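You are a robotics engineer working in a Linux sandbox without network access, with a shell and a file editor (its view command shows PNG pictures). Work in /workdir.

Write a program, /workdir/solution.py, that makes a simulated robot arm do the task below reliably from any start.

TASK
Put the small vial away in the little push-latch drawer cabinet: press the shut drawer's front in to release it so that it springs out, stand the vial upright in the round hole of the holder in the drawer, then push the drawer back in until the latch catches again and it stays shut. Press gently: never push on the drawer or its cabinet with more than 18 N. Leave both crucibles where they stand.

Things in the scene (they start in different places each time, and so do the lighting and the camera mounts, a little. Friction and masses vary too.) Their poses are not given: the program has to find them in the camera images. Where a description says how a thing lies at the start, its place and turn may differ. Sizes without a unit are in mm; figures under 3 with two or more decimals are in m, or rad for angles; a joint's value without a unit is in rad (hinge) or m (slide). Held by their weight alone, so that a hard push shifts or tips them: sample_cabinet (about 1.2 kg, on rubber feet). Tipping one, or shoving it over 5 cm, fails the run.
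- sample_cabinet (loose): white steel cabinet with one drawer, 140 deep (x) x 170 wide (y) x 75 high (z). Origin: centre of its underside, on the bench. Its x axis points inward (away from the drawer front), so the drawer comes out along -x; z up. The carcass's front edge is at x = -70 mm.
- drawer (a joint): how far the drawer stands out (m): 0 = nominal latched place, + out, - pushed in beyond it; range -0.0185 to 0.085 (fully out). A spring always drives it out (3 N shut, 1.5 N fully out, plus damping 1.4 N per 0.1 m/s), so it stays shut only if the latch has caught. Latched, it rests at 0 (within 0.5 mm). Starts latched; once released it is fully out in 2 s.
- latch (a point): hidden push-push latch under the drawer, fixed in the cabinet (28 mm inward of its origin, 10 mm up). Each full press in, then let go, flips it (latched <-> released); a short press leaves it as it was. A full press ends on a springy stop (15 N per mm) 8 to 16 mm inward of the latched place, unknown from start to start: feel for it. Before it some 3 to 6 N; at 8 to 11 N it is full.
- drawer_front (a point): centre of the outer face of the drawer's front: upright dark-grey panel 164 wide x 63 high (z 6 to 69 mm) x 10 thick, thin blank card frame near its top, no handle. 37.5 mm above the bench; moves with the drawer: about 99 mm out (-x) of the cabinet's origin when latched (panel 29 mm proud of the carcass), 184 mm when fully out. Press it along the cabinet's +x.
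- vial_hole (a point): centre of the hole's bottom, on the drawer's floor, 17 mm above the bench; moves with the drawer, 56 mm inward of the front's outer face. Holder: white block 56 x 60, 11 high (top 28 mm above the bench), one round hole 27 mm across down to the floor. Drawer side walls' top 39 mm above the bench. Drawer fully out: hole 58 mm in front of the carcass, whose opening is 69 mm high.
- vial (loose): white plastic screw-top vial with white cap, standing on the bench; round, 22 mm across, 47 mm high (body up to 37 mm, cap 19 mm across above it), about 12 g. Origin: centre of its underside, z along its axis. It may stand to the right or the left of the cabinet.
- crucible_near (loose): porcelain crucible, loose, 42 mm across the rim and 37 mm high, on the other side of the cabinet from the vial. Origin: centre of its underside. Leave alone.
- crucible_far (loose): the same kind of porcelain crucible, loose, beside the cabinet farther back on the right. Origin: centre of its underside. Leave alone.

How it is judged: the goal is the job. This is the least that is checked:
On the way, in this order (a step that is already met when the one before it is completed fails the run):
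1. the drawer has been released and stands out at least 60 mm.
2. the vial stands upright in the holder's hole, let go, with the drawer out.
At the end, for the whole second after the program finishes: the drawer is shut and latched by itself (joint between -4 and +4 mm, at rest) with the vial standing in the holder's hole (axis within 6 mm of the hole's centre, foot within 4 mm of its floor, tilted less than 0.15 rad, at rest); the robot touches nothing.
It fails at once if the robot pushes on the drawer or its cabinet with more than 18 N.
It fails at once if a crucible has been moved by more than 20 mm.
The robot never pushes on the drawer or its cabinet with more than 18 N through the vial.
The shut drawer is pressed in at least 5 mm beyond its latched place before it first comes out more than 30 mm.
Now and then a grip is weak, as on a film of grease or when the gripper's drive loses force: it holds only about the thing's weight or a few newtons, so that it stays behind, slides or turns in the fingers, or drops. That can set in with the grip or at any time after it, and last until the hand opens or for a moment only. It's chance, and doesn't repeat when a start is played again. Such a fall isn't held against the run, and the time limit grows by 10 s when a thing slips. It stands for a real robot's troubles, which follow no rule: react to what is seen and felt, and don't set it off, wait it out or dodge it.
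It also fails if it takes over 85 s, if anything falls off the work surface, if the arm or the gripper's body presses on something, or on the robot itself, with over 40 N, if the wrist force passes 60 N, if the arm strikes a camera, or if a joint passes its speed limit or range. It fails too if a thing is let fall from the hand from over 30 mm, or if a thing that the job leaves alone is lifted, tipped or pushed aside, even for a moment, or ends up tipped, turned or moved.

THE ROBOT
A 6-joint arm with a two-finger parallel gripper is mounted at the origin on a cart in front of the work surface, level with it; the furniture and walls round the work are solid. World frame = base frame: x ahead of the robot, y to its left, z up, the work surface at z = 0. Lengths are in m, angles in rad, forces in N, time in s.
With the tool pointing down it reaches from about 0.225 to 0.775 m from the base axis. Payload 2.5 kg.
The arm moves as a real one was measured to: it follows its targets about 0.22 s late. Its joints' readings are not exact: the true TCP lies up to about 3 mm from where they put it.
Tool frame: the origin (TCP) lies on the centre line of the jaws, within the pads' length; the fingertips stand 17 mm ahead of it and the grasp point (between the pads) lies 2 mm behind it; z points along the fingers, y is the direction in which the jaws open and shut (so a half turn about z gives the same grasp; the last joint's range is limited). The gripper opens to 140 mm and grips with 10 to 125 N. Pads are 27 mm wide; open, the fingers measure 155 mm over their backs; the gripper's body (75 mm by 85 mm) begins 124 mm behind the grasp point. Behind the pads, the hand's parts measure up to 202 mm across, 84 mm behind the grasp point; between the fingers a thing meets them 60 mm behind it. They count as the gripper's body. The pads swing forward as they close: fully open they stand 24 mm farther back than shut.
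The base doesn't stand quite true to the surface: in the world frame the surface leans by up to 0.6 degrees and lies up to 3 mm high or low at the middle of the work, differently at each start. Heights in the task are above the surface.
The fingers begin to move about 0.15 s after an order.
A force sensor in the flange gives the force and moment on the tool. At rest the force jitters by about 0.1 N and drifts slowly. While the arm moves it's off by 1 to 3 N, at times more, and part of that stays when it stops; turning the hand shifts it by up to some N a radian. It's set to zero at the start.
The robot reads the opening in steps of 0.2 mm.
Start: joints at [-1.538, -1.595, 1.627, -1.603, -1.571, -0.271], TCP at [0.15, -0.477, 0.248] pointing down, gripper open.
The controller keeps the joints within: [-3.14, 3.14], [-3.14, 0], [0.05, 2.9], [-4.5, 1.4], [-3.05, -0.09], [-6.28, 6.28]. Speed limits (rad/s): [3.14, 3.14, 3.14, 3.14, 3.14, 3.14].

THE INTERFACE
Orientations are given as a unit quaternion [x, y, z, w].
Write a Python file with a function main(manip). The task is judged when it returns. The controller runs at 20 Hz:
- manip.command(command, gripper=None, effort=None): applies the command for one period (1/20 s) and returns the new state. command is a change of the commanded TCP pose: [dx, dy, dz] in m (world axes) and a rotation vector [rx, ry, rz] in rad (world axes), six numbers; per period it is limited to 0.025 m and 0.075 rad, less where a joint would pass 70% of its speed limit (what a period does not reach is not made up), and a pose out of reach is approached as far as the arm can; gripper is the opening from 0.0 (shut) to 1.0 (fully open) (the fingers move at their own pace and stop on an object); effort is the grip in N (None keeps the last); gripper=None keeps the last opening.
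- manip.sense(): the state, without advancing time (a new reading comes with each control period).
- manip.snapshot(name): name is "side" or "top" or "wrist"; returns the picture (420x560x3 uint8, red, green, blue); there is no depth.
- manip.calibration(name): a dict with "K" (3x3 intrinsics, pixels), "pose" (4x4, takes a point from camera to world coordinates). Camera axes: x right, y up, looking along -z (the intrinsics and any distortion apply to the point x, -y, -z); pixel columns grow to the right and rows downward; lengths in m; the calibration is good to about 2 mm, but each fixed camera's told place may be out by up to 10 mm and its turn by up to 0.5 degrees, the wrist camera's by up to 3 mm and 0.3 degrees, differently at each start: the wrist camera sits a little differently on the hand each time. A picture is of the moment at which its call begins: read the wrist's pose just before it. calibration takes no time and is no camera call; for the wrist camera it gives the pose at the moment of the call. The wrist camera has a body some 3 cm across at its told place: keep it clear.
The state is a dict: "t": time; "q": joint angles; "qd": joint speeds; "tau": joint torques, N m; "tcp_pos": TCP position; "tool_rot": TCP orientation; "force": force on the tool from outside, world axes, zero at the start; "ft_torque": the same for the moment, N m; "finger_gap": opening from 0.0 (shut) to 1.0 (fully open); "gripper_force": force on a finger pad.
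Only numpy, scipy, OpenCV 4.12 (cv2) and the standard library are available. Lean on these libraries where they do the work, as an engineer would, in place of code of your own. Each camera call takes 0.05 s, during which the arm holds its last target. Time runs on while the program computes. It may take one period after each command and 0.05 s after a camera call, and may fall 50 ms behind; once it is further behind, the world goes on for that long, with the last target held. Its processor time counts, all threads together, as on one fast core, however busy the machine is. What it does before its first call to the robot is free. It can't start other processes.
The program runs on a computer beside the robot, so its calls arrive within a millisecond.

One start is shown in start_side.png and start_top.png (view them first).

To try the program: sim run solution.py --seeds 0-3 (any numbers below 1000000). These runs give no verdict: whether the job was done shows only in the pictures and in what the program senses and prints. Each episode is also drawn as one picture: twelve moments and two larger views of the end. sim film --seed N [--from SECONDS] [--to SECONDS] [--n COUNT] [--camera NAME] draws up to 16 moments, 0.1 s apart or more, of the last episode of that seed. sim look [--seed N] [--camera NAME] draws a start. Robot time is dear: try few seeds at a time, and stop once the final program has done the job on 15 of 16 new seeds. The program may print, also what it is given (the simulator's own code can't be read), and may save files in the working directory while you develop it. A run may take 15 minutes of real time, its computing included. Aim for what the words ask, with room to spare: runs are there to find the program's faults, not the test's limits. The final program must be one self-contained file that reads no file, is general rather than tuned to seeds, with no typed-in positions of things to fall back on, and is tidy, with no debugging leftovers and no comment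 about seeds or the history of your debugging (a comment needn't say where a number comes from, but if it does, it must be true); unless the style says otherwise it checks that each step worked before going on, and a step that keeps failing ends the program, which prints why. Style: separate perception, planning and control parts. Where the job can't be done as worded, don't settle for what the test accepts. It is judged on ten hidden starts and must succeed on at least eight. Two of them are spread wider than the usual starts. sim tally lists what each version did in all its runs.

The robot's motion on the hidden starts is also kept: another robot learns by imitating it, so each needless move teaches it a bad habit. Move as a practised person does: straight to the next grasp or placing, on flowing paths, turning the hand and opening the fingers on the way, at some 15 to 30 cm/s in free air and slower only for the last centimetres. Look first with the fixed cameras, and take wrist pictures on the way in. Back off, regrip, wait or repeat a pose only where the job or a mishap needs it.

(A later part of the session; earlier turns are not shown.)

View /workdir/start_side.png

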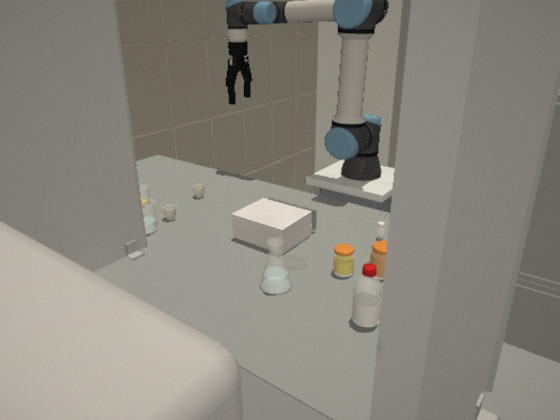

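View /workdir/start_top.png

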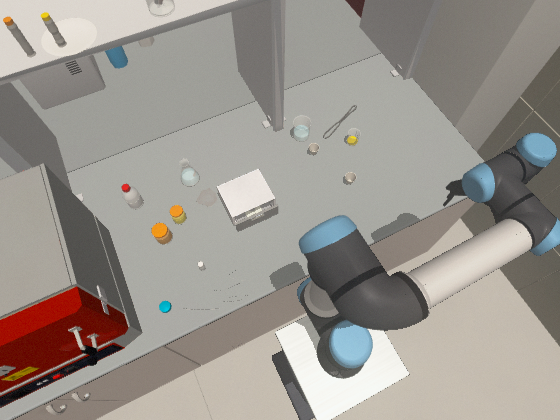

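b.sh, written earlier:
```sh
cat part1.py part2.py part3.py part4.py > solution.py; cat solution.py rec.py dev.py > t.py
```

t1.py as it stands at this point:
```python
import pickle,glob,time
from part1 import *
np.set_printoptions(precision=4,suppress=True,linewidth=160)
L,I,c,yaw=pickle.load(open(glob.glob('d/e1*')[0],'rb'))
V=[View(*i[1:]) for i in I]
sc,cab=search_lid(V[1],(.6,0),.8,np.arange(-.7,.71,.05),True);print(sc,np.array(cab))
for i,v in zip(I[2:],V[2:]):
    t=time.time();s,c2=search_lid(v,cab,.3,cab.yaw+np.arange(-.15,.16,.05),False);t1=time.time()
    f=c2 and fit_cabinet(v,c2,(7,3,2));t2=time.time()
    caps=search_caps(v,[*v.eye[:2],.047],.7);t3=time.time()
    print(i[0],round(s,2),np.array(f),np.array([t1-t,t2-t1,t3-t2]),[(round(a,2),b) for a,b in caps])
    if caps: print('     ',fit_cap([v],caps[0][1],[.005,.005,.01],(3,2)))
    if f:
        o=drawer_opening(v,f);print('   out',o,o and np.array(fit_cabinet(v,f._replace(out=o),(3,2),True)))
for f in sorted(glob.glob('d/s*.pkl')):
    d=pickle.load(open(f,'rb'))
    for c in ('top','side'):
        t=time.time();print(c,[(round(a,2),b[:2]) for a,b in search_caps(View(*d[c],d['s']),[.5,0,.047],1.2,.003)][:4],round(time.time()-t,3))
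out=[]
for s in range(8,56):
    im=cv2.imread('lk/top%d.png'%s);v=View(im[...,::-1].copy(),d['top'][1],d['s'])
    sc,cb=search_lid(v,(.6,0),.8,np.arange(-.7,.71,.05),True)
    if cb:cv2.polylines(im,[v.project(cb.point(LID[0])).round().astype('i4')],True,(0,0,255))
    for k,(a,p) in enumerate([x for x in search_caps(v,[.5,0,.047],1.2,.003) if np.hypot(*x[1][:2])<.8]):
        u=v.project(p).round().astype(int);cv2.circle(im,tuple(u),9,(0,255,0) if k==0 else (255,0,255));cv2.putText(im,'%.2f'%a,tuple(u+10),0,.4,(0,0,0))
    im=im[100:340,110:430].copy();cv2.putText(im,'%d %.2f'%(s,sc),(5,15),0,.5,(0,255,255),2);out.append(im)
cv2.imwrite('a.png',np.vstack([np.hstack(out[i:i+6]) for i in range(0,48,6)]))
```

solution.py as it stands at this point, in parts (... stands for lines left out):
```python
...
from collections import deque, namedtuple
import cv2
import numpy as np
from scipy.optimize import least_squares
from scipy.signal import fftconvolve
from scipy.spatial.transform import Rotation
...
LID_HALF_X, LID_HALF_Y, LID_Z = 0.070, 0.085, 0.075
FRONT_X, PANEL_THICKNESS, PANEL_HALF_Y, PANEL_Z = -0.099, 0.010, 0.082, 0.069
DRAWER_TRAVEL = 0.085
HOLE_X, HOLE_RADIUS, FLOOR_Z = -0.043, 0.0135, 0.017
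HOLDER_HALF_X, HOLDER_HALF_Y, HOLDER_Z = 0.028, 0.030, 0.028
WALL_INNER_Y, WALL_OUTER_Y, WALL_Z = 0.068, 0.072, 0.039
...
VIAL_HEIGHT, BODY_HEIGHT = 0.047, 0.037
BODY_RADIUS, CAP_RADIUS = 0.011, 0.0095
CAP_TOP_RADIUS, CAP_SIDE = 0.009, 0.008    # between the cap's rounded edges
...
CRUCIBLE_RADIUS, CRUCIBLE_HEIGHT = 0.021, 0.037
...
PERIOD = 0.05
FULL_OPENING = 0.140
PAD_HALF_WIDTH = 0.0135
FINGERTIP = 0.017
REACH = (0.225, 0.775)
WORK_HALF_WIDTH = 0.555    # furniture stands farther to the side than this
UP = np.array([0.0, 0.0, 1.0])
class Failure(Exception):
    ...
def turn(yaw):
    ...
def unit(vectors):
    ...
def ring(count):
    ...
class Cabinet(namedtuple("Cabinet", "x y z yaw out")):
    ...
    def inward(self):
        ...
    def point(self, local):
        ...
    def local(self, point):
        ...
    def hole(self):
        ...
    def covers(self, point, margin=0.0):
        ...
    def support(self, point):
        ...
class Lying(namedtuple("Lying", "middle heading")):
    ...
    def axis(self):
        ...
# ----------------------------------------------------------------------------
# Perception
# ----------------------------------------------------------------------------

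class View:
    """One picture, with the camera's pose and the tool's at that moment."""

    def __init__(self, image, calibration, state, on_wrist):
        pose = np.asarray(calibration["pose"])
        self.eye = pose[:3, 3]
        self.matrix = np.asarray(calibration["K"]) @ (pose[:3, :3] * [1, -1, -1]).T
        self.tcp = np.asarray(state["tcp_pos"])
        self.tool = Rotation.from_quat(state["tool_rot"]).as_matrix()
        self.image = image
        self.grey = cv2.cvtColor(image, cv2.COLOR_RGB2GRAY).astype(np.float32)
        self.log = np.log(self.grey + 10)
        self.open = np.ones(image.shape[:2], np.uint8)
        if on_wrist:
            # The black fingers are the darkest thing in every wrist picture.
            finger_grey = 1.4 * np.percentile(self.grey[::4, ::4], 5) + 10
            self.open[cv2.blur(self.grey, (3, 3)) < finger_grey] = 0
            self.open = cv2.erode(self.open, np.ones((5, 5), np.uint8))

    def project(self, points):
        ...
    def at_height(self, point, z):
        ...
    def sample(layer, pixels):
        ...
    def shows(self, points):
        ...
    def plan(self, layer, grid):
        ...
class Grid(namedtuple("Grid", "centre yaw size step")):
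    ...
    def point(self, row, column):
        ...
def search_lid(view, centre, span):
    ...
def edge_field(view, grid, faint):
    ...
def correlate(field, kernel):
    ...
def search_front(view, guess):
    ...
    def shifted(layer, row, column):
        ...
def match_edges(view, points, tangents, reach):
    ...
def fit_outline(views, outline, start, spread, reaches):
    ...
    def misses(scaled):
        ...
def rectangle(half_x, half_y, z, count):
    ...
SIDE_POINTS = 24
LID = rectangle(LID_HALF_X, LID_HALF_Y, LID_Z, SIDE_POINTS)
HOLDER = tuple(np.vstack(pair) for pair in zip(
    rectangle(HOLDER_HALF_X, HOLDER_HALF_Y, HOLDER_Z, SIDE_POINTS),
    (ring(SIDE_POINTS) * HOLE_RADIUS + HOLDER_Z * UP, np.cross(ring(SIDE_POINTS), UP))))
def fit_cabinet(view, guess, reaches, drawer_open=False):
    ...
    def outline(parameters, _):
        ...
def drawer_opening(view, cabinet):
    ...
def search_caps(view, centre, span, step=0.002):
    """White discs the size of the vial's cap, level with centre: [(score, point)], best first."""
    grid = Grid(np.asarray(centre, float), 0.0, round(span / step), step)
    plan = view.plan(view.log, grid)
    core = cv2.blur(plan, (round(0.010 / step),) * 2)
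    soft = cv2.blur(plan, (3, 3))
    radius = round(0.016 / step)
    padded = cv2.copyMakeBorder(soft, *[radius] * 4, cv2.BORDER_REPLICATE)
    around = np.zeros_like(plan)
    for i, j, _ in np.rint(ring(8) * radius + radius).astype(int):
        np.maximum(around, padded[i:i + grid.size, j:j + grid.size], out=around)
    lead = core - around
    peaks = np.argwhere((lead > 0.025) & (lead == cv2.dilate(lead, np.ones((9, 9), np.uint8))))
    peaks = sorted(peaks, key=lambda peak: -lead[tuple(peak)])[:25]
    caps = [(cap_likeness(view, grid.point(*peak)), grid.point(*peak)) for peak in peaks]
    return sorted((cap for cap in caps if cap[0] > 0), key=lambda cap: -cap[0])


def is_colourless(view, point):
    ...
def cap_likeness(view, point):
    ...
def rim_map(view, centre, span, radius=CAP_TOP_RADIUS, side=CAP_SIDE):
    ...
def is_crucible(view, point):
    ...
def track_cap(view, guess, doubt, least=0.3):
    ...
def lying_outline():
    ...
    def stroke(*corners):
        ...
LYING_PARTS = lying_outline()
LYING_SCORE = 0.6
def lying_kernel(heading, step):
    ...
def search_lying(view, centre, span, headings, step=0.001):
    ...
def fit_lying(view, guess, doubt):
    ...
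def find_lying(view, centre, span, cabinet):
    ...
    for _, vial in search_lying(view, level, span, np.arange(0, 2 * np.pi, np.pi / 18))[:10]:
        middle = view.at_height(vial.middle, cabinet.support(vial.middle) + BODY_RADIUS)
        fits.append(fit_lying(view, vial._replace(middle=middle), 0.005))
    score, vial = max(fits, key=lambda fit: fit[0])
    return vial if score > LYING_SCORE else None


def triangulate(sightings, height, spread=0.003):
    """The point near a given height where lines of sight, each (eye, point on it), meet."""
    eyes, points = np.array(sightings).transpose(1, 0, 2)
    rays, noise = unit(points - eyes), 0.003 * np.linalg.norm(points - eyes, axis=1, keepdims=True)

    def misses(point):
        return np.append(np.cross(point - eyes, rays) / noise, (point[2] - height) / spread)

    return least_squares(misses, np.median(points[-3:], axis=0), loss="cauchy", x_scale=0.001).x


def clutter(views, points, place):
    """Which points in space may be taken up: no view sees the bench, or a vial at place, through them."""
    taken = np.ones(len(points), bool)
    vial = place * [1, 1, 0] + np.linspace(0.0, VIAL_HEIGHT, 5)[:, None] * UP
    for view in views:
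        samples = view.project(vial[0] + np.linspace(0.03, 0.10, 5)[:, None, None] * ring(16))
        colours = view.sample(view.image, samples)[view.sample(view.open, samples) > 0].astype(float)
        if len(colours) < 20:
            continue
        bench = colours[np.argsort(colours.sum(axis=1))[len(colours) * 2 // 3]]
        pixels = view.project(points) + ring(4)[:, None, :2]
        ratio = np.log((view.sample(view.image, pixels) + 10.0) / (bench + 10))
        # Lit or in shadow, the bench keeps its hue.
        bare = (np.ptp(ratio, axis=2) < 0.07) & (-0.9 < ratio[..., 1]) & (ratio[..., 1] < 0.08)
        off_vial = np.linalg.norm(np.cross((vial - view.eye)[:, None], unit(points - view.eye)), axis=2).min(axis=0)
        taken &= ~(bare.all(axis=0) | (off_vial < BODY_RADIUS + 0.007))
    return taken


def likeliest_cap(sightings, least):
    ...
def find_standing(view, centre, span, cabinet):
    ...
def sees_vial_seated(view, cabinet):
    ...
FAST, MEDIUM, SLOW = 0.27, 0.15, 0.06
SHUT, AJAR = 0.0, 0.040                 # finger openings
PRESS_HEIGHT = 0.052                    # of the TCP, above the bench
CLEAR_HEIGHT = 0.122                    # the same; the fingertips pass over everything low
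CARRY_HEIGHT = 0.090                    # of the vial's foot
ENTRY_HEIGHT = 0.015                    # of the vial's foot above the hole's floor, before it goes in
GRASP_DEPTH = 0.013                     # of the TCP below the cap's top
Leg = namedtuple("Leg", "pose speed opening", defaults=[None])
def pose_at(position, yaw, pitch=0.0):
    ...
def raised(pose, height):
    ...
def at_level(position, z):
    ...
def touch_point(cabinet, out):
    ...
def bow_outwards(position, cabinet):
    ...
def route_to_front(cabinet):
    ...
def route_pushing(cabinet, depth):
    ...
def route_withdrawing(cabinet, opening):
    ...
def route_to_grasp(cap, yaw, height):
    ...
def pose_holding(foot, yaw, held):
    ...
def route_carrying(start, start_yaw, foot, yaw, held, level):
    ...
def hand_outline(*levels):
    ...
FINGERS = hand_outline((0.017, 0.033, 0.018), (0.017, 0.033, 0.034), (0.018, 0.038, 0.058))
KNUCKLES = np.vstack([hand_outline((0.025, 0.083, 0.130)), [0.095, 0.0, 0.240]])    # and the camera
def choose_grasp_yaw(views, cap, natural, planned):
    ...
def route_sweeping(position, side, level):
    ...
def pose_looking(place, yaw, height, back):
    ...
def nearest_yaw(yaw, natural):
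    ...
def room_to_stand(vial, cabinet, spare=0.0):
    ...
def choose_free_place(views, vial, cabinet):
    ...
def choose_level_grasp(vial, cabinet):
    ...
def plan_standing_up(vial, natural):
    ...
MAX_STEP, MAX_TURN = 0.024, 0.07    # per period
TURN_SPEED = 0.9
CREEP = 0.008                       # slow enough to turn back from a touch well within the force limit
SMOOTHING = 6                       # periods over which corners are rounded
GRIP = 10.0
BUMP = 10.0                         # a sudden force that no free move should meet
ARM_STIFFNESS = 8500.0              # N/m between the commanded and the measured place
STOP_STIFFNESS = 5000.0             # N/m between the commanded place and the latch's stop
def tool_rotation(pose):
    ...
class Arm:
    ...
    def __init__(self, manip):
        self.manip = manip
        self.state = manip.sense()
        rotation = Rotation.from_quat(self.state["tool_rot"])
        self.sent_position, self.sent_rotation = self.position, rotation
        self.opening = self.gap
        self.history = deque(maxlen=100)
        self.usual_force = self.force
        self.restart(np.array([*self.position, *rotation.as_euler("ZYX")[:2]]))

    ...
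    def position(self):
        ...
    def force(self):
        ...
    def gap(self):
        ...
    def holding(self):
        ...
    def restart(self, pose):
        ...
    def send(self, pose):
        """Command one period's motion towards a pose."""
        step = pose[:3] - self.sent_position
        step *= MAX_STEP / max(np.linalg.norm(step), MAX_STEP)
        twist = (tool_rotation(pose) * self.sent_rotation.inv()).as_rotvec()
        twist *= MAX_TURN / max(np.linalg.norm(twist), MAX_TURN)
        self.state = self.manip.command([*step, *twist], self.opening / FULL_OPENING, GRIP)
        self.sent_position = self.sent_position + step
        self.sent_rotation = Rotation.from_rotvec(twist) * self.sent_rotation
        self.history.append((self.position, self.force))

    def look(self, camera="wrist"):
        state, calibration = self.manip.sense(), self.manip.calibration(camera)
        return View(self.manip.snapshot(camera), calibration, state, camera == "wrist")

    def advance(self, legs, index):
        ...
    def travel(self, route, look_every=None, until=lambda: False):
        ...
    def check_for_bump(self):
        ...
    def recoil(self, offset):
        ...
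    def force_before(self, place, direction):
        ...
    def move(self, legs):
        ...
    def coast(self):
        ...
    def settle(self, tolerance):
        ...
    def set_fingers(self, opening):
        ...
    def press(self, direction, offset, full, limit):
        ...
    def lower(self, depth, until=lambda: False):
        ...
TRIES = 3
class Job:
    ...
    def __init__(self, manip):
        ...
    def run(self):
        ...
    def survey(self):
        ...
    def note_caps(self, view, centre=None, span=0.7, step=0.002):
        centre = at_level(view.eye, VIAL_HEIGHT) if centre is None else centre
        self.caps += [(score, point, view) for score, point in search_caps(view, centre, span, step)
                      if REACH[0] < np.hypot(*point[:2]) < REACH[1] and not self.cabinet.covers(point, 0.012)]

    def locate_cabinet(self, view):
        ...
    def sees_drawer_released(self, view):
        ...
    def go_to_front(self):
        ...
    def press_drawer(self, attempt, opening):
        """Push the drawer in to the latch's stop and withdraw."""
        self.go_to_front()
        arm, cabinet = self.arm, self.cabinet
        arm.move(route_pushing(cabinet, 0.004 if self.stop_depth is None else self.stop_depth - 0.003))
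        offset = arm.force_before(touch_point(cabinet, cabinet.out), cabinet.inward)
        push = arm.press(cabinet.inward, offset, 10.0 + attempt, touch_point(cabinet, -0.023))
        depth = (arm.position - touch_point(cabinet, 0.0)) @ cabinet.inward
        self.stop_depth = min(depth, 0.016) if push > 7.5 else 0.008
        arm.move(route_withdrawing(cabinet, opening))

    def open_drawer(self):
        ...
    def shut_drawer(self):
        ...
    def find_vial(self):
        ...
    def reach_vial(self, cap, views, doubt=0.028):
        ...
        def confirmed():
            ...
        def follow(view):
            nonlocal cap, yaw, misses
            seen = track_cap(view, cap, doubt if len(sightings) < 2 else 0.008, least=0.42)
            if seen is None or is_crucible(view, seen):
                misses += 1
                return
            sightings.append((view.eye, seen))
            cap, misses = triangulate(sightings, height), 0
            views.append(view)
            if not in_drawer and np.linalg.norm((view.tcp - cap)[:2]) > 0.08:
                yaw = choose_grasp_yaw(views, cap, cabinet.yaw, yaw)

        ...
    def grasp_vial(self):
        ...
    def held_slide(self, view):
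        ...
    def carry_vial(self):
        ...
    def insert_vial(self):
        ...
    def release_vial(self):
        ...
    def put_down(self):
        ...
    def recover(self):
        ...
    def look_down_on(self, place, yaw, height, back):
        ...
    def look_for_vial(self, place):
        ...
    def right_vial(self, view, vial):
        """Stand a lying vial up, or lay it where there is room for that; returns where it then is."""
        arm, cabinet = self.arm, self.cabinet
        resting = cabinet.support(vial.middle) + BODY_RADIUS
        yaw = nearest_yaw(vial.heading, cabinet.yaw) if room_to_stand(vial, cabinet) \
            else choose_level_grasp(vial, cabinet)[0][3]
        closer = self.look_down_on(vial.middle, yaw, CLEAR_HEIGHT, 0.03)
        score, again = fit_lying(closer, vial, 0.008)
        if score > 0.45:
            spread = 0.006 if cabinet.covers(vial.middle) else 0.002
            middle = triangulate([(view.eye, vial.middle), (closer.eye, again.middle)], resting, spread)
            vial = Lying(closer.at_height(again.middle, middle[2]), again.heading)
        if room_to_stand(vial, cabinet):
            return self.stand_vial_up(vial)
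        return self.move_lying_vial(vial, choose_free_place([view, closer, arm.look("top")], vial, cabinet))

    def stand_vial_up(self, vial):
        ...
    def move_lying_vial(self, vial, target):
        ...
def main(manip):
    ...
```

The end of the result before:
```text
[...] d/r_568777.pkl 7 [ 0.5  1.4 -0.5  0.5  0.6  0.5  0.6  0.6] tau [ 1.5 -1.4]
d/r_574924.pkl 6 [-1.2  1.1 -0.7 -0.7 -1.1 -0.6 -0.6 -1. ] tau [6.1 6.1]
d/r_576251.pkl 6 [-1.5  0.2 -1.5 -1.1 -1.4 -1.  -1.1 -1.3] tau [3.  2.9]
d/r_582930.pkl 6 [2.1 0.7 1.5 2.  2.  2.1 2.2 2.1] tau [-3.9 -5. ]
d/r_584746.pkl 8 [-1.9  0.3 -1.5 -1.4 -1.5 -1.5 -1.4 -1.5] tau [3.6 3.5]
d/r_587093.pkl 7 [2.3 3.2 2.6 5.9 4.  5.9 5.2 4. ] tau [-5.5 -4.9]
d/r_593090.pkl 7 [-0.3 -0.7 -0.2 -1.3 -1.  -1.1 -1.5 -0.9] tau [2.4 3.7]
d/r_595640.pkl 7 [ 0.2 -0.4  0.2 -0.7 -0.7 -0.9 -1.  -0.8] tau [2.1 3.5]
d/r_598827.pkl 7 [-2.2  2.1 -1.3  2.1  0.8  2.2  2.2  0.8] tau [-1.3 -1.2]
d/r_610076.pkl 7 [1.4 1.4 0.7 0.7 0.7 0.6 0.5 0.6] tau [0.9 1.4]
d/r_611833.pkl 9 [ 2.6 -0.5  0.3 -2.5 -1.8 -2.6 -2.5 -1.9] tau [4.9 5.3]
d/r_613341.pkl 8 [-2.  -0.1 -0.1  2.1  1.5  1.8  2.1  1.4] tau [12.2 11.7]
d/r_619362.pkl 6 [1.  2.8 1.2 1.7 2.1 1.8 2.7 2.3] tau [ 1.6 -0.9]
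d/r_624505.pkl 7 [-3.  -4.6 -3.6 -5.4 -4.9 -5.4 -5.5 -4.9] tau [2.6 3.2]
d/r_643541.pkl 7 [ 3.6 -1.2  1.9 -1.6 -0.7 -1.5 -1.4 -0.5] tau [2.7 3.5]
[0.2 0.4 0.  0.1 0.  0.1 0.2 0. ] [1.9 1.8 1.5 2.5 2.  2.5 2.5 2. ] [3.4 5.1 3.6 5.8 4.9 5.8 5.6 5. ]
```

```bash
cd /workdir; python3 - <<'E'
s=open('part1.py').read()
a=s.index("def triangulate(");b=s.index("def clutter(")
s=s[:a]+'''def triangulate(sightings, height, spread=0.003):
    """The point near a given height where the lines of sight of sightings (view, point) meet."""
    eyes, points = np.array([(view.eye, point) for view, point in sightings]).transpose(1, 0, 2)
    rays = unit(points - eyes)
    # A picture taken at speed is smeared, and shows things where they were a moment before.
    smear = 0.015 * np.linalg.norm(np.cross([view.velocity for view, _ in sightings], rays), axis=1)
    noise = np.hypot(0.002 * np.linalg.norm(points - eyes, axis=1), smear)[:, None]

    def misses(point):
        return np.append(np.cross(point - eyes, rays) / noise, (point[2] - height) / spread)

    return least_squares(misses, np.median(points[-3:], axis=0), loss="cauchy", x_scale=0.001).x


'''+s[b:]
s=s.replace("def __init__(self, image, calibration, state, on_wrist):","def __init__(self, image, calibration, state, on_wrist, velocity=(0.0, 0.0, 0.0)):")
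s=s.replace('''        self.tcp = np.asarray(state["tcp_pos"])
''','''        self.tcp, self.velocity = np.asarray(state["tcp_pos"]), np.asarray(velocity)
''')
s=s.replace("    return sorted((cap for cap in caps if cap[0] > 0), key=lambda cap: -cap[0])","    return [(score, point) for score, point in caps if score > 0.05]").replace("[(score, point)], best first.\"\"\"\n    grid = Grid(np.asarray(centre, float), 0.0, round(span","[(score, point)].\"\"\"\n    grid = Grid(np.asarray(centre, float), 0.0, round(span")
open('part1.py','w').write(s)
s=open('part3.py').read()
s=s.replace('''        return View(self.manip.snapshot(camera), calibration, state, camera == "wrist")''','''        return View(self.manip.snapshot(camera), calibration, state, camera == "wrist", self.velocity)''')
s=s.replace('''        self.state = self.manip.command([*step, *twist], self.opening / FULL_OPENING, GRIP)
''','''        place, time = self.position, self.state["t"]
        self.state = self.manip.command([*step, *twist], self.opening / FULL_OPENING, GRIP)
        self.velocity = (self.position - place) / max(self.state["t"] - time, PERIOD)
''').replace("        self.usual_force = self.force\n","        self.usual_force, self.velocity = self.force, np.zeros(3)\n")
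open('part3.py','w').write(s)
s=open('part4.py').read()
s=s.replace("sightings.append((view.eye, seen))","sightings.append((view, seen))").replace("[(view.eye, vial.middle), (closer.eye, again.middle)]","[(view, vial.middle), (closer, again.middle)]")
s=s.replace("and not self.cabinet.covers(point, 0.012)]","and not self.cabinet.covers(point, 0.012)\n                      and not is_crucible(view, point)]")
s=s.replace("min(depth, 0.016)","min(depth, 0.018)")
open('part4.py','w').write(s)
E
sh b.sh; python3 - <<'E'
import pickle,glob
from solution import *
d=pickle.load(open(sorted(glob.glob('d/s*.pkl'))[-1],'rb'))
for s in range(8,56):
    im=cv2.imread('lk/top%d.png'%s);v=View(im[...,::-1].copy(),d['top'][1],d['s'],False)
    print(s,[(round(a,2),round(float(rim_map(v,v.at_height(p,.003)+.034*UP,.01,.02,0)[0].max()),2)) for a,p in search_caps(v,[.5,0,.047],1.3,.003) if .225<np.hypot(*p[:2])<.775],end='; ')
E
cat solution.py
```

```text
8 [(0.79, 0.09)]; 9 [(0.79, 0.12)]; 10 [(0.48, 0.56), (0.83, 0.04)]; 11 [(0.79, 0.04), (0.14, 0.06)]; 12 [(0.77, 0.2)]; 13 [(0.06, 0.73), (0.81, 0.03)]; 14 [(0.75, 0.07)]; 15 [(0.51, 0.03)]; 16 [(0.33, 0.14), (0.75, 0.12)]; 17 [(0.77, 0.15)]; 18 [(0.81, 0.13)]; 19 [(0.79, 0.24)]; 20 [(0.6, 0.1), (0.13, 0.04)]; 21 [(0.07, 0.63)]; 22 [(0.47, 0.11)]; 23 [(0.69, 0.13), (0.05, 0.09), (0.05, 0.07)]; 24 [(0.52, 0.08)]; 25 [(0.85, 0.07)]; 26 [(0.71, 0.11), (0.1, -0.01)]; 27 [(0.75, 0.12)]; 28 [(0.06, 0.71), (0.77, 0.03)]; 29 [(0.06, 0.26), (0.21, 0.53), (0.79, 0.11)]; 30 [(0.81, 0.02)]; 31 [(0.73, 0.15)]; 32 [(0.09, 0.63), (0.66, 0.02)]; 33 [(0.25, 0.22)]; 34 [(0.73, 0.13)]; 35 [(0.75, 0.11)]; 36 [(0.63, 0.11)]; 37 [(0.77, 0.12)]; 38 [(0.75, 0.12)]; 39 [(0.75, 0.08)]; 40 [(0.73, 0.15)]; 41 [(0.77, 0.13)]; 42 [(0.69, 0.13)]; 43 [(0.75, 0.09)]; 44 [(0.52, 0.07)]; 45 [(0.75, 0.09), (0.45, 0.04)]; 46 [(0.12, 0.62), (0.79, 0.04)]; 47 [(0.73, 0.12), (0.11, 0.07)]; 48 [(0.07, 0.64), (0.4, 0.46)]; 49 [(0.13, 0.64), (0.79, 0.03)]; 50 [(0.71, 0.13)];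 51 [(0.06, 0.62), (0.73, 0.05), (0.06, 0.19)]; 52 [(0.52, 0.03)]; 53 [(0.83, 0.05)]; 54 [(0.1, 0.57), (0.79, 0.04)]; 55 [(0.77, 0.02)]; """Put the vial away in the push-latch drawer cabinet.

Four parts: perception (pictures to poses), planning (poses to routes),
control (routes and force-guarded moves to commands) and the job itself.
Lengths are in m, angles in rad, forces in N.
"""
from collections import deque, namedtuple

import cv2
import numpy as np
from scipy.optimize import least_squares
from scipy.signal import fftconvolve
from scipy.spatial.transform import Rotation

cv2.setNumThreads(1)

# The cabinet, in its own frame.
LID_HALF_X, LID_HALF_Y, LID_Z = 0.070, 0.085, 0.075
FRONT_X, PANEL_THICKNESS, PANEL_HALF_Y, PANEL_Z = -0.099, 0.010, 0.082, 0.069
DRAWER_TRAVEL = 0.085
HOLE_X, HOLE_RADIUS, FLOOR_Z = -0.043, 0.0135, 0.017
HOLDER_HALF_X, HOLDER_HALF_Y, HOLDER_Z = 0.028, 0.030, 0.028
WALL_INNER_Y, WALL_OUTER_Y, WALL_Z = 0.068, 0.072, 0.039

# The vial.
VIAL_HEIGHT, BODY_HEIGHT = 0.047, 0.037
BODY_RADIUS, CAP_RADIUS = 0.011, 0.0095
CAP_TOP_RADIUS, CAP_SIDE = 0.009, 0.008    # between the cap's rounded edges

# The crucibles, at the rim.
CRUCIBLE_RADIUS, CRUCIBLE_HEIGHT = 0.021, 0.037

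# The robot.
PERIOD = 0.05
FULL_OPENING = 0.140
PAD_HALF_WIDTH = 0.0135
FINGERTIP = 0.017
REACH = (0.225, 0.775)
WORK_HALF_WIDTH = 0.555    # furniture stands farther to the side than this

UP = np.array([0.0, 0.0, 1.0])


class Failure(Exception):
    """A step that could not be done; the message says why."""


def turn(yaw):
    c, s = np.cos(yaw), np.sin(yaw)
    return np.array([[c, -s, 0.0], [s, c, 0.0], [0.0, 0.0, 1.0]])


def unit(vectors):
    return vectors / np.linalg.norm(vectors, axis=-1, keepdims=True)


def ring(count):
    """Unit vectors spread evenly round the z axis."""
    angles = np.arange(count) * 2 * np.pi / count
    return np.column_stack([np.cos(angles), np.sin(angles), np.zeros(count)])


class Cabinet(namedtuple("Cabinet", "x y z yaw out")):
    """The cabinet's pose, and how far its drawer stands out."""

    @property
    def inward(self):
        return turn(self.yaw)[:, 0]

    def point(self, local):
        return np.asarray(local) @ turn(self.yaw).T + self[:3]

    def local(self, point):
        return (np.asarray(point) - self[:3]) @ turn(self.yaw)

    @property
    def hole(self):
        return self.point([HOLE_X - self.out, 0.0, FLOOR_Z])

    def covers(self, point, margin=0.0):
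        """Whether a point is over the cabinet or its drawer."""
        x, y, _ = self.local(point).T
        return ((FRONT_X - self.out - margin < x) & (x < LID_HALF_X + margin)
                & (np.abs(y) < np.where(x > -LID_HALF_X - margin, LID_HALF_Y, WALL_OUTER_Y) + margin))

    def support(self, point):
        """Height of what a loose thing at this place rests on."""
        x, y, _ = self.local(point)
        if not self.covers(point):
            return self.z
        if x > -LID_HALF_X:
            return self.z + LID_Z
        from_hole = np.abs([x - HOLE_X + self.out, y])
        on_holder = np.hypot(*from_hole) > 0.005 and (from_hole < [HOLDER_HALF_X, HOLDER_HALF_Y]).all()
        return self.z + (HOLDER_Z if on_holder else FLOOR_Z)


class Lying(namedtuple("Lying", "middle heading")):
    """The vial on its side; heading is the way its cap points."""

    @property
    def axis(self):
        return turn(self.heading)[:, 0]


# ----------------------------------------------------------------------------
# Perception
# ----------------------------------------------------------------------------

class View:
    """One picture, with the camera's pose and the tool's at that moment."""

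    def __init__(self, image, calibration, state, on_wrist, velocity=(0.0, 0.0, 0.0)):
        pose = np.asarray(calibration["pose"])
        self.eye = pose[:3, 3]
        self.matrix = np.asarray(calibration["K"]) @ (pose[:3, :3] * [1, -1, -1]).T
        self.tcp, self.velocity = np.asarray(state["tcp_pos"]), np.asarray(velocity)
        self.tool = Rotation.from_quat(state["tool_rot"]).as_matrix()
        self.image = image
        self.grey = cv2.cvtColor(image, cv2.COLOR_RGB2GRAY).astype(np.float32)
        self.log = np.log(self.grey + 10)
        self.open = np.ones(image.shape[:2], np.uint8)
        if on_wrist:
            # The black fingers are the darkest thing in every wrist picture.
            finger_grey = 1.4 * np.percentile(self.grey[::4, ::4], 5) + 10
            self.open[cv2.blur(self.grey, (3, 3)) < finger_grey] = 0
            self.open = cv2.erode(self.open, np.ones((5, 5), np.uint8))

    def project(self, points):
        h = (points - self.eye) @ self.matrix.T
        return h[..., :2] / np.maximum(h[..., 2:], 1e-3)

    def at_height(self, point, z):
        """The point at height z on the line of sight through a given point."""
        ray = point - self.eye
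        return self.eye + ray * (z - self.eye[2]) / ray[2]

    @staticmethod
    def sample(layer, pixels):
        """Values of an image layer at an (m, n, 2) array of pixels; 0 outside."""
        return cv2.remap(layer, pixels.astype(np.float32), None, cv2.INTER_LINEAR)

    def shows(self, points):
        return self.sample(self.open, self.project(np.atleast_2d(points))[None])[0] > 0

    def plan(self, layer, grid):
        """An image layer resampled on a level grid; 0 outside the picture."""
        corner = grid.point(0, 0)
        axes = [grid.point(0, 1) - corner, grid.point(1, 0) - corner, corner - self.eye]
        return cv2.warpPerspective(layer, self.matrix @ np.column_stack(axes), (grid.size,) * 2,
                                   flags=cv2.INTER_LINEAR | cv2.WARP_INVERSE_MAP)


class Grid(namedtuple("Grid", "centre yaw size step")):
    """A level square grid, with rows along its x axis and columns along y."""

    def point(self, row, column):
        middle = (self.size - 1) / 2
        return self.centre + turn(self.yaw) @ [row - middle, column - middle, 0] * self.step


def search_lid(view, centre, span):
    """Best match of the cabinet's whole top in a distant view: (score from 0 to 1, Cabinet)."""
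    step = 0.005
    a, b = round(LID_HALF_X / step), round(LID_HALF_Y / step)
    best = (0.0, None)
    for yaw in np.arange(-0.75, 0.76, 0.05):
        grid = Grid(np.array([*centre[:2], LID_Z]), yaw, round(span / step), step)
        plan = view.plan(view.log, grid)
        gx, gy = (np.clip(cv2.Sobel(plan, -1, *order, scale=2.5), -1, 1) for order in ((0, 1), (1, 0)))
        across, along = cv2.blur(gx, (2 * b - 3, 1)), cv2.blur(gy, (1, 2 * a - 3))
        edges = across[:-2 * a, b:-b] * across[2 * a:, b:-b] * along[a:-a, :-2 * b] * along[a:-a, 2 * b:]
        rough = cv2.blur(np.abs(gx) + np.abs(gy), (2 * b - 5, 2 * a - 5))[a:-a, b:-b]
        score = np.abs(edges) ** 0.25 - rough
        i, j = np.unravel_index(score.argmax(), score.shape)
        if score[i, j] > best[0]:
            best = (float(score[i, j]), Cabinet(*grid.point(i + a, j + b)[:2], 0.0, yaw, 0.0))
    return best


def edge_field(view, grid, faint):
    """Edges on a level grid as complex numbers: up to 1 in size, at twice the gradient's angle.

    That makes them independent of which side is brighter, which shadows change.
    """
    plan = cv2.GaussianBlur(np.log(view.plan(view.image, grid) + np.float32(10)), (0, 0), 1.0)
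    gx, gy = cv2.Sobel(plan, -1, 0, 1, scale=0.125), cv2.Sobel(plan, -1, 1, 0, scale=0.125)
    xx, yy, xy = (cv2.transform(product, np.ones((1, 3))) for product in (gx * gx, gy * gy, gx * gy))
    weight = cv2.erode(view.plan(view.open, grid), np.ones((3, 3), np.uint8)) / (xx + yy + 3 * faint ** 2)
    return (xx - yy) * weight + 2j * xy * weight


def correlate(field, kernel):
    """Agreement of an edge field with a smaller one, at each place where that fits inside."""
    flipped = kernel[::-1, ::-1].conj()
    return fftconvolve(field.astype(np.complex64), flipped.astype(np.complex64), mode="valid").real


def search_front(view, guess):
    """Best match of the shut cabinet's front part near a guess: (score from 0 to 1, Cabinet)."""
    step, size, reach = 0.002, 160, 25
    half_y, inset = round(LID_HALF_Y / step), 15
    centre = guess.point([-LID_HALF_X, 0.0, LID_Z])
    best = (0.0, None)

    def shifted(layer, row, column):
        i, j = size // 2 + row, size // 2 + column
        return layer[i - reach:i + reach, j - reach:j + reach]

    for yaw in guess.yaw + np.arange(-0.16, 0.17, 0.04):
        grid = Grid(centre, yaw, size, step)
        edges = edge_field(view, grid, 0.012).real.astype(np.float32)
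        across, along = cv2.blur(edges, (2 * half_y - 8, 1)), cv2.blur(-edges, (1, 2 * inset - 2))
        across, along = np.maximum(across, 0), cv2.dilate(np.maximum(along, 0), np.ones((1, 2), np.uint8))
        score = shifted(across, 0, 0) + shifted(along, inset, -half_y) + shifted(along, inset, half_y)
        score -= 0.5 * shifted(cv2.dilate(across, np.ones((13, 1), np.uint8)), 10, 0)
        for x in (FRONT_X, FRONT_X + PANEL_THICKNESS):
            seen = view.at_height(guess.point([x, 0.0, PANEL_Z]), centre[2])
            score += 0.5 * shifted(across, round((seen - centre) @ guess.inward / step), 0)
        i, j = np.unravel_index(score.argmax(), score.shape)
        if score[i, j] / 4 > best[0]:
            x, y, _ = grid.point(i + size // 2 - reach, j + size // 2 - reach) + turn(yaw)[:, 0] * LID_HALF_X
            best = (float(score[i, j] / 4), guess._replace(x=x, y=y, yaw=yaw))
    return best


def match_edges(view, points, tangents, reach):
    """Look across a model's outline, bright on its left, for edges in the picture.

    Returns the edge pixels, the outline's normals, and which points found an edge.
    """
    pixels = view.project(points)
    along = unit(view.project(points + 1e-4 * tangents) - pixels)
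    normals = np.column_stack([-along[:, 1], along[:, 0]])
    steps = np.arange(-reach - 1.5, reach + 1.6, 0.5)
    lines = pixels[:, None] + normals[:, None] * steps[:, None]
    grey = view.sample(view.grey, lines)
    drop = (grey[:, :-4] - grey[:, 4:]) * (view.sample(view.open, lines)[:, 2:-2] > 0)
    steps = steps[2:-2]
    contrast = drop / (grey[:, :-4] + 10)
    peaks = (drop[:, 1:-1] >= drop[:, :-2]) & (drop[:, 1:-1] > drop[:, 2:]) & (drop[:, 2:] * drop[:, :-2] > 0)
    merit = peaks * np.minimum(contrast[:, 1:-1], 0.15) * np.exp(-0.5 * (steps[1:-1] / reach) ** 2)
    rows, k = np.arange(len(points)), merit.argmax(axis=1) + 1
    before, top, after = drop[rows, k - 1], drop[rows, k], drop[rows, k + 1]
    shift = steps[k] + 0.25 * (after - before) / np.maximum(2 * top - before - after, 1e-6)
    return pixels + normals * shift[:, None], normals, merit.max(axis=1) > 0.03


def fit_outline(views, outline, start, spread, reaches):
    """Fit outline(parameters, view) -> (points, tangents) to the edges in some views.

    spread says how far each parameter may be from its start. Returns the
    parameters and, for each view, which points lie on an edge.
    """
    start, spread = np.asarray(start, float), np.asarray(spread, float)
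    scaled = np.zeros(len(start))

    def misses(scaled):
        return [((view.project(outline(start + scaled * spread, view)[0]) - pixels) * normals).sum(axis=1)
                for view, (pixels, normals, _) in zip(views, matches)]

    for reach in reaches:
        matches = [match_edges(view, *outline(start + scaled * spread, view), reach) for view in views]
        found = np.concatenate([match[2] for match in matches])
        tolerance = max(0.5, reach / 4)
        scaled = least_squares(
            lambda s: np.concatenate([np.concatenate(misses(s))[found] / tolerance, s]),
            scaled, loss="cauchy", max_nfev=6).x
    return start + scaled * spread, [m[2] & (np.abs(e) < 1.0) for m, e in zip(matches, misses(scaled))]


def rectangle(half_x, half_y, z, count):
    """Anticlockwise outline of a level rectangle: near, right, far and left sides."""
    corners = np.array([[-1, 1], [-1, -1], [1, -1], [1, 1], [-1, 1]]) * [half_x, half_y]
    corners = np.column_stack([corners, np.full(5, z)])
    sides = np.diff(corners, axis=0)
    points = corners[:4, None] + sides[:, None] * np.linspace(0.06, 0.94, count)[:, None]
    return points.reshape(-1, 3), np.repeat(unit(sides), count, axis=0)


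SIDE_POINTS = 24
LID = rectangle(LID_HALF_X, LID_HALF_Y, LID_Z, SIDE_POINTS)
HOLDER = tuple(np.vstack(pair) for pair in zip(
    rectangle(HOLDER_HALF_X, HOLDER_HALF_Y, HOLDER_Z, SIDE_POINTS),
    (ring(SIDE_POINTS) * HOLE_RADIUS + HOLDER_Z * UP, np.cross(ring(SIDE_POINTS), UP))))


def fit_cabinet(view, guess, reaches, drawer_open=False):
    """Refine the cabinet's pose from its top and, if open, the holder; None if not seen."""
    def outline(parameters, _):
        cabinet = Cabinet(*parameters)
        points, tangents = LID
        if drawer_open:
            points = np.vstack([points, HOLDER[0] + [HOLE_X - cabinet.out, 0, 0]])
            tangents = np.vstack([tangents, HOLDER[1]])
        return cabinet.point(points), tangents @ turn(cabinet.yaw).T

    parameters, (on_edge,) = fit_outline([view], outline, guess, [0.005, 0.005, 0.003, 0.03, 0.003], reaches)
    near, right, _, left, *holder = on_edge.reshape(-1, SIDE_POINTS).sum(axis=1)
    if min(near, max(right, left)) < 6 or (drawer_open and sum(holder) < 20):
        return None
    return Cabinet(*parameters)


def drawer_opening(view, cabinet):
    """How far the drawer stands out, from where its holder is seen; None if it is not."""
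    outs = np.arange(0.03, DRAWER_TRAVEL + 0.004, 0.001)
    shifts = np.outer(HOLE_X - outs, [1, 0, 0])[:, None]
    left = np.cross(UP, HOLDER[1]) * 0.0015
    inside, outside = (view.project(cabinet.point(HOLDER[0] + shifts + side)) for side in (left, -left))
    contrast = np.clip((view.sample(view.log, inside) - view.sample(view.log, outside)) / 0.08, -1, 1)
    contrast *= view.sample(view.open, inside) * view.sample(view.open, outside)
< truncated lines 313-973 >
...0.012)
                      and not is_crucible(view, point)]

    def locate_cabinet(self, view):
        """Bring the cabinet's pose up to date from a wrist view; False if that does not show it."""
        cabinet = self.cabinet
        if self.stop_depth is None:
            score, cabinet = search_front(view, cabinet)
            if score < 0.6:
                return False
        fitted = fit_cabinet(view, cabinet, (5, 3, 2), drawer_open=cabinet.out > 0.06)
        if fitted is not None:
            self.cabinet, self.cabinet_found = fitted, True
        return fitted is not None

    def sees_drawer_released(self, view):
        cabinet = fit_cabinet(view, self.cabinet, (7, 3, 2)) or self.cabinet
        released = (drawer_opening(view, cabinet) or 0.0) > 0.045
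        self.cabinet = cabinet._replace(out=DRAWER_TRAVEL if released else 0.0)
        return released

    # -- the drawer --

    def go_to_front(self):
        """Come down before the drawer's front, but only once the wrist camera has found it."""
        arm, first = self.arm, self.stop_depth is None
        detour = [bow_outwards(arm.position, self.cabinet)] if first and likeliest_cap(self.caps, 0.5) is None else []
        for _ in range(TRIES):
            for view in arm.travel(lambda: detour + route_to_front(self.cabinet)[:2 if self.cabinet_found else 1],
                                   look_every=5):
                if np.linalg.norm((view.eye - self.cabinet.hole)[:2]) < 0.22:
                    self.locate_cabinet(view)
                if first:
                    self.note_caps(view)
            if self.cabinet_found:
                return
            detour = []
            arm.settle(0.01)
            self.locate_cabinet(arm.look())
        raise Failure("the wrist camera does not find the cabinet")

    def press_drawer(self, attempt, opening):
        """Push the drawer in to the latch's stop and withdraw."""
        self.go_to_front()
        arm, cabinet = self.arm, self.cabinet
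        arm.move(route_pushing(cabinet, 0.004 if self.stop_depth is None else self.stop_depth - 0.003))
        offset = arm.force_before(touch_point(cabinet, cabinet.out), cabinet.inward)
        push = arm.press(cabinet.inward, offset, 10.0 + attempt, touch_point(cabinet, -0.023))
        depth = (arm.position - touch_point(cabinet, 0.0)) @ cabinet.inward
        self.stop_depth = min(depth, 0.018) if push > 7.5 else 0.008
        arm.move(route_withdrawing(cabinet, opening))

    def open_drawer(self):
        for attempt in range(TRIES):
            self.press_drawer(attempt, AJAR)
            for _ in range(8):
                if self.sees_drawer_released(self.arm.look()):
                    return
                self.arm.coast()
                self.arm.coast()
        raise Failure("the drawer does not spring out")

    def shut_drawer(self):
        for attempt in range(TRIES):
            self.press_drawer(attempt, SHUT)
            self.arm.settle(0.001)
            if not self.sees_drawer_released(self.arm.look()):
                return
        raise Failure("the latch does not catch")

    # -- the vial --

    def find_vial(self):
        """Bring the fingers round the vial, sweeping the bench for it if it has not shown yet."""
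        side = 1    # the right has been passed over on the way to the cabinet
        for _ in range(2 * TRIES):
            cap = likeliest_cap(self.caps, 0.3)
            if cap is None:
                legs, side = route_sweeping(self.arm.position, side, self.cabinet.z), -side
                for view in self.arm.travel(lambda: legs, look_every=5,
                                            until=lambda: likeliest_cap(self.caps, 0.5) is not None):
                    self.note_caps(view)
                continue
            near = [np.linalg.norm(point - cap) < 0.025 for _, point, _ in self.caps]
            if self.reach_vial(cap, [view for (_, _, view), is_near in zip(self.caps, near) if is_near]):
                return
            self.caps = [sighting for sighting, is_near in zip(self.caps, near) if not is_near]
        raise Failure("the vial is nowhere to be seen")

    def reach_vial(self, cap, views, doubt=0.028):
        """Bring the open fingers down round a standing vial; False if none is seen there."""
        arm, cabinet = self.arm, self.cabinet
        height = cabinet.support(cap) + VIAL_HEIGHT
        in_drawer = cabinet.covers(cap)
        yaw = cabinet.yaw if in_drawer else choose_grasp_yaw(views, cap, cabinet.yaw, cabinet.yaw)
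        sightings, misses = [], 0

        def confirmed():
            return len(sightings) >= 2 and misses < 3 and abs(cap[2] - height) < 0.013

        def follow(view):
            nonlocal cap, yaw, misses
            seen = track_cap(view, cap, doubt if len(sightings) < 2 else 0.008, least=0.42)
            if seen is None or is_crucible(view, seen):
                misses += 1
                return
            sightings.append((view, seen))
            cap, misses = triangulate(sightings, height), 0
            views.append(view)
            if not in_drawer and np.linalg.norm((view.tcp - cap)[:2]) > 0.08:
                yaw = choose_grasp_yaw(views, cap, cabinet.yaw, yaw)

        for _ in range(4):
            for view in arm.travel(lambda: route_to_grasp(cap, yaw, height)[:3 if confirmed() else 1], look_every=4):
                follow(view)
            if confirmed() and arm.lead[2] < cap[2]:
                self.cap = cap
                return True
            arm.settle(0.01)
            follow(arm.look())
        arm.move(route_to_grasp(cap, yaw, height)[:1])
        return False

    def grasp_vial(self):
        arm = self.arm
        arm.settle(0.005)
        arm.set_fingers(SHUT)
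        view = arm.look()
        seen = track_cap(view, self.cap, 0.005)
        self.held = ((self.cap if seen is None else seen) - view.tcp) @ view.tool
        return arm.holding and arm.gap < 2 * BODY_RADIUS + 0.003

    def held_slide(self, view):
        """How far the held vial has slid down in the fingers, judged by its cap; negative if up."""
        expected = view.tcp + view.tool @ self.held
        seen = track_cap(view, expected, 0.010, least=0.38)
        if seen is None:
            return 0.0
        eye, seen = (view.eye - view.tcp) @ view.tool, (seen - view.tcp) @ view.tool
        return (self.held[2] - eye[2]) * (seen[0] - self.held[0]) / (eye[0] - seen[0])

    def carry_vial(self):
        """Bring the vial's foot to just above the hole; False if it is lost on the way."""
        arm = self.arm
        start, start_yaw = arm.lead[:3].copy(), arm.lead[3]
        holder_seen = False
        for view in arm.travel(lambda: route_carrying(start, start_yaw, self.cabinet.hole + ENTRY_HEIGHT * UP,
                                                      self.cabinet.yaw, self.held, self.cabinet.z),
                               look_every=5, until=lambda: not arm.holding):
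            if (slide := self.held_slide(view)) > 0.004:
                self.held = self.held + [0.0, 0.0, slide]
            if np.linalg.norm((view.tcp - self.cabinet.hole)[:2]) < 0.12:
                holder_seen |= self.locate_cabinet(view)
        if arm.holding and not holder_seen and not self.locate_cabinet(arm.look()):
            raise Failure("the holder is not to be seen in the open drawer")
        return arm.holding

    def insert_vial(self):
        """Lower the vial until it is felt to stand on the floor of the hole."""
        arm = self.arm
        for shift in ((0, 0), (-0.002, 0), (0.002, 0)):
            foot = self.cabinet.hole + turn(self.cabinet.yaw) @ [*shift, ENTRY_HEIGHT]
            entry = pose_holding(foot, self.cabinet.yaw, self.held)
            arm.move([Leg(entry, SLOW)])
            arm.settle(0.002)
            height = arm.lower(arm.position[2] - entry[2] + ENTRY_HEIGHT + 0.003, until=lambda: not arm.holding)
            if not arm.holding:
                return False
            # In a weak grip the vial is pushed up in the fingers with no force to tell of it.
            slide = self.held_slide(arm.look())
            slide = slide if abs(slide) > 0.004 else 0.0
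            self.held = self.held + [0.0, 0.0, slide]
            sunk = entry[2] - (arm.position[2] if height is None else height) + slide
            if sunk > ENTRY_HEIGHT - 0.005:
                return True
            arm.move([Leg(raised(arm.lead, 0.008), SLOW)])
            self.locate_cabinet(arm.look())
        self.put_down()
        return False

    def release_vial(self):
        """Let go, and see on the way out that the vial stands in the hole."""
        arm, cabinet = self.arm, self.cabinet
        arm.set_fingers(AJAR)
        legs = [Leg(raised(arm.lead, cabinet.z + CLEAR_HEIGHT - arm.lead[2]), MEDIUM),
                route_to_front(cabinet)[0]._replace(opening=None)]
        seated = [sees_vial_seated(view, cabinet) for view in arm.travel(lambda: legs, look_every=4)]
        return any(seated) or sees_vial_seated(arm.look(), cabinet)

    # -- mishaps --

    def put_down(self):
        """Stand a vial that will not go in on the bench, to take it afresh."""
        arm = self.arm
        place = choose_free_place([arm.look("top"), arm.look()], Lying(arm.position, 0.0), self.cabinet)
        foot = place.middle + (0.015 - BODY_RADIUS) * UP
        arm.move(route_carrying(arm.lead[:3].copy(), arm.lead[3], foot, arm.lead[3], self.held, self.cabinet.z))
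        arm.settle(0.002)
        arm.lower(0.024, until=lambda: not arm.holding)

    def recover(self):
        """Find a lost vial and bring the fingers round it, standing; True if it is in the hole already."""
        arm = self.arm
        place = arm.position
        if arm.holding:
            arm.set_fingers(AJAR)
        if self.cabinet.covers(place):
            view = self.look_down_on(self.cabinet.hole, self.cabinet.yaw, CLEAR_HEIGHT, 0.0)
            if sees_vial_seated(view, self.cabinet):
                return True
        for _ in range(6):
            view, cap, lying = self.look_for_vial(place)
            if lying is not None:
                place = self.right_vial(view, lying)
            elif self.reach_vial(cap, [view], doubt=0.012):
                return False
        raise Failure("the fallen vial could not be taken up again")

    def look_down_on(self, place, yaw, height, back):
        """Rise clear, opening the fingers, and take a picture from above and back of a place."""
        arm, level = self.arm, self.cabinet.z
        rise = raised(arm.lead, max(0.0, level + CLEAR_HEIGHT - arm.lead[2]))
        arm.move([Leg(rise, MEDIUM, arm.opening or AJAR), Leg(pose_looking(place, yaw, level + height, back), FAST)])
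        arm.settle(0.004)
        view = arm.look()
        if np.linalg.norm((view.eye - self.cabinet.hole)[:2]) < 0.12:
            self.locate_cabinet(view)
        return view

    def look_for_vial(self, place):
        """Look round a place, ever more widely: (view, the cap if it stands, the vial if it lies)."""
        arm, cabinet = self.arm, self.cabinet
        yaw = arm.lead[3] if abs(arm.lead[3] - cabinet.yaw) < 0.7 else cabinet.yaw
        for height, back, span in ((0.14, 0.04, 0.22), (0.22, 0.12, 0.36), (0.22, -0.04, 0.36), (0.26, 0.2, 0.5)):
            view = self.look_down_on(place, yaw, height, back)
            cap = find_standing(view, place, span, self.cabinet)
            lying = None if cap is not None else find_lying(view, view.eye, span + 0.06, self.cabinet)
            if cap is not None or lying is not None:
                return view, cap, lying
        raise Failure("the fallen vial is nowhere to be seen")

    def right_vial(self, view, vial):
        """Stand a lying vial up, or lay it where there is room for that; returns where it then is."""
        arm, cabinet = self.arm, self.cabinet
        resting = cabinet.support(vial.middle) + BODY_RADIUS
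        yaw = nearest_yaw(vial.heading, cabinet.yaw) if room_to_stand(vial, cabinet) \
            else choose_level_grasp(vial, cabinet)[0][3]
        closer = self.look_down_on(vial.middle, yaw, CLEAR_HEIGHT, 0.03)
        score, again = fit_lying(closer, vial, 0.008)
        if score > 0.45:
            spread = 0.006 if cabinet.covers(vial.middle) else 0.002
            middle = triangulate([(view, vial.middle), (closer, again.middle)], resting, spread)
            vial = Lying(closer.at_height(again.middle, middle[2]), again.heading)
        if room_to_stand(vial, cabinet):
            return self.stand_vial_up(vial)
        return self.move_lying_vial(vial, choose_free_place([view, closer, arm.look("top")], vial, cabinet))

    def stand_vial_up(self, vial):
        arm = self.arm
        taking, standing = plan_standing_up(vial, arm.lead[3])
        arm.move([Leg(raised(taking, 0.06), MEDIUM, AJAR), Leg(raised(taking, 0.008), SLOW)])
        arm.settle(0.002)
        if arm.lower(0.016) is not None:
            arm.move([Leg(raised(arm.lead, 0.002), SLOW)])
        bench = arm.lead[2] - 0.002 - taking[2]
        arm.set_fingers(SHUT)
        if arm.holding:
            arm.move([Leg(raised(taking, 0.04), MEDIUM), Leg(raised(standing, 0.04), MEDIUM),
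                      Leg(raised(standing, bench + 0.008), SLOW)])
            arm.settle(0.002)
            arm.lower(0.016, until=lambda: not arm.holding)
        arm.set_fingers(AJAR)
        return vial.middle

    def move_lying_vial(self, vial, target):
        arm = self.arm
        tips, opening = choose_level_grasp(vial, self.cabinet)
        taking = raised(tips, FINGERTIP)
        top = self.cabinet.z + CLEAR_HEIGHT
        # Near the cabinet a finger could land on it, so the whole way down is felt.
        creep = self.cabinet.z + LID_Z + 0.003 - tips[2] if self.cabinet.covers(vial.middle, 0.04) else 0.010
        arm.move([Leg(raised(taking, top - taking[2]), MEDIUM, opening), Leg(raised(taking, creep), 0.10)])
        arm.settle(0.002)
        if arm.lower(arm.position[2] - taking[2]) is not None:
            arm.move([Leg(raised(arm.lead, 0.0015), SLOW)])
        arm.set_fingers(SHUT)
        if not arm.holding:
            arm.set_fingers(opening)
            return vial.middle
        twist = nearest_yaw(target.heading - vial.heading, self.cabinet.yaw - taking[3])
        laying = pose_at(target.middle + turn(twist) @ (arm.position - vial.middle), taking[3] + twist)
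        legs = [Leg(raised(taking, top - taking[2]), MEDIUM), Leg(raised(laying, top - laying[2]), FAST),
                Leg(raised(laying, 0.012), 0.10)]
        for _ in arm.travel(lambda: legs, until=lambda: not arm.holding):
            pass
        if arm.holding:
            arm.settle(0.002)
            arm.lower(0.022, until=lambda: not arm.holding)
            arm.set_fingers(arm.gap + 0.012)
        return arm.position


def main(manip):
    try:
        Job(manip).run()
    except Failure as failure:
        print(f"Stopped: {failure}")
```

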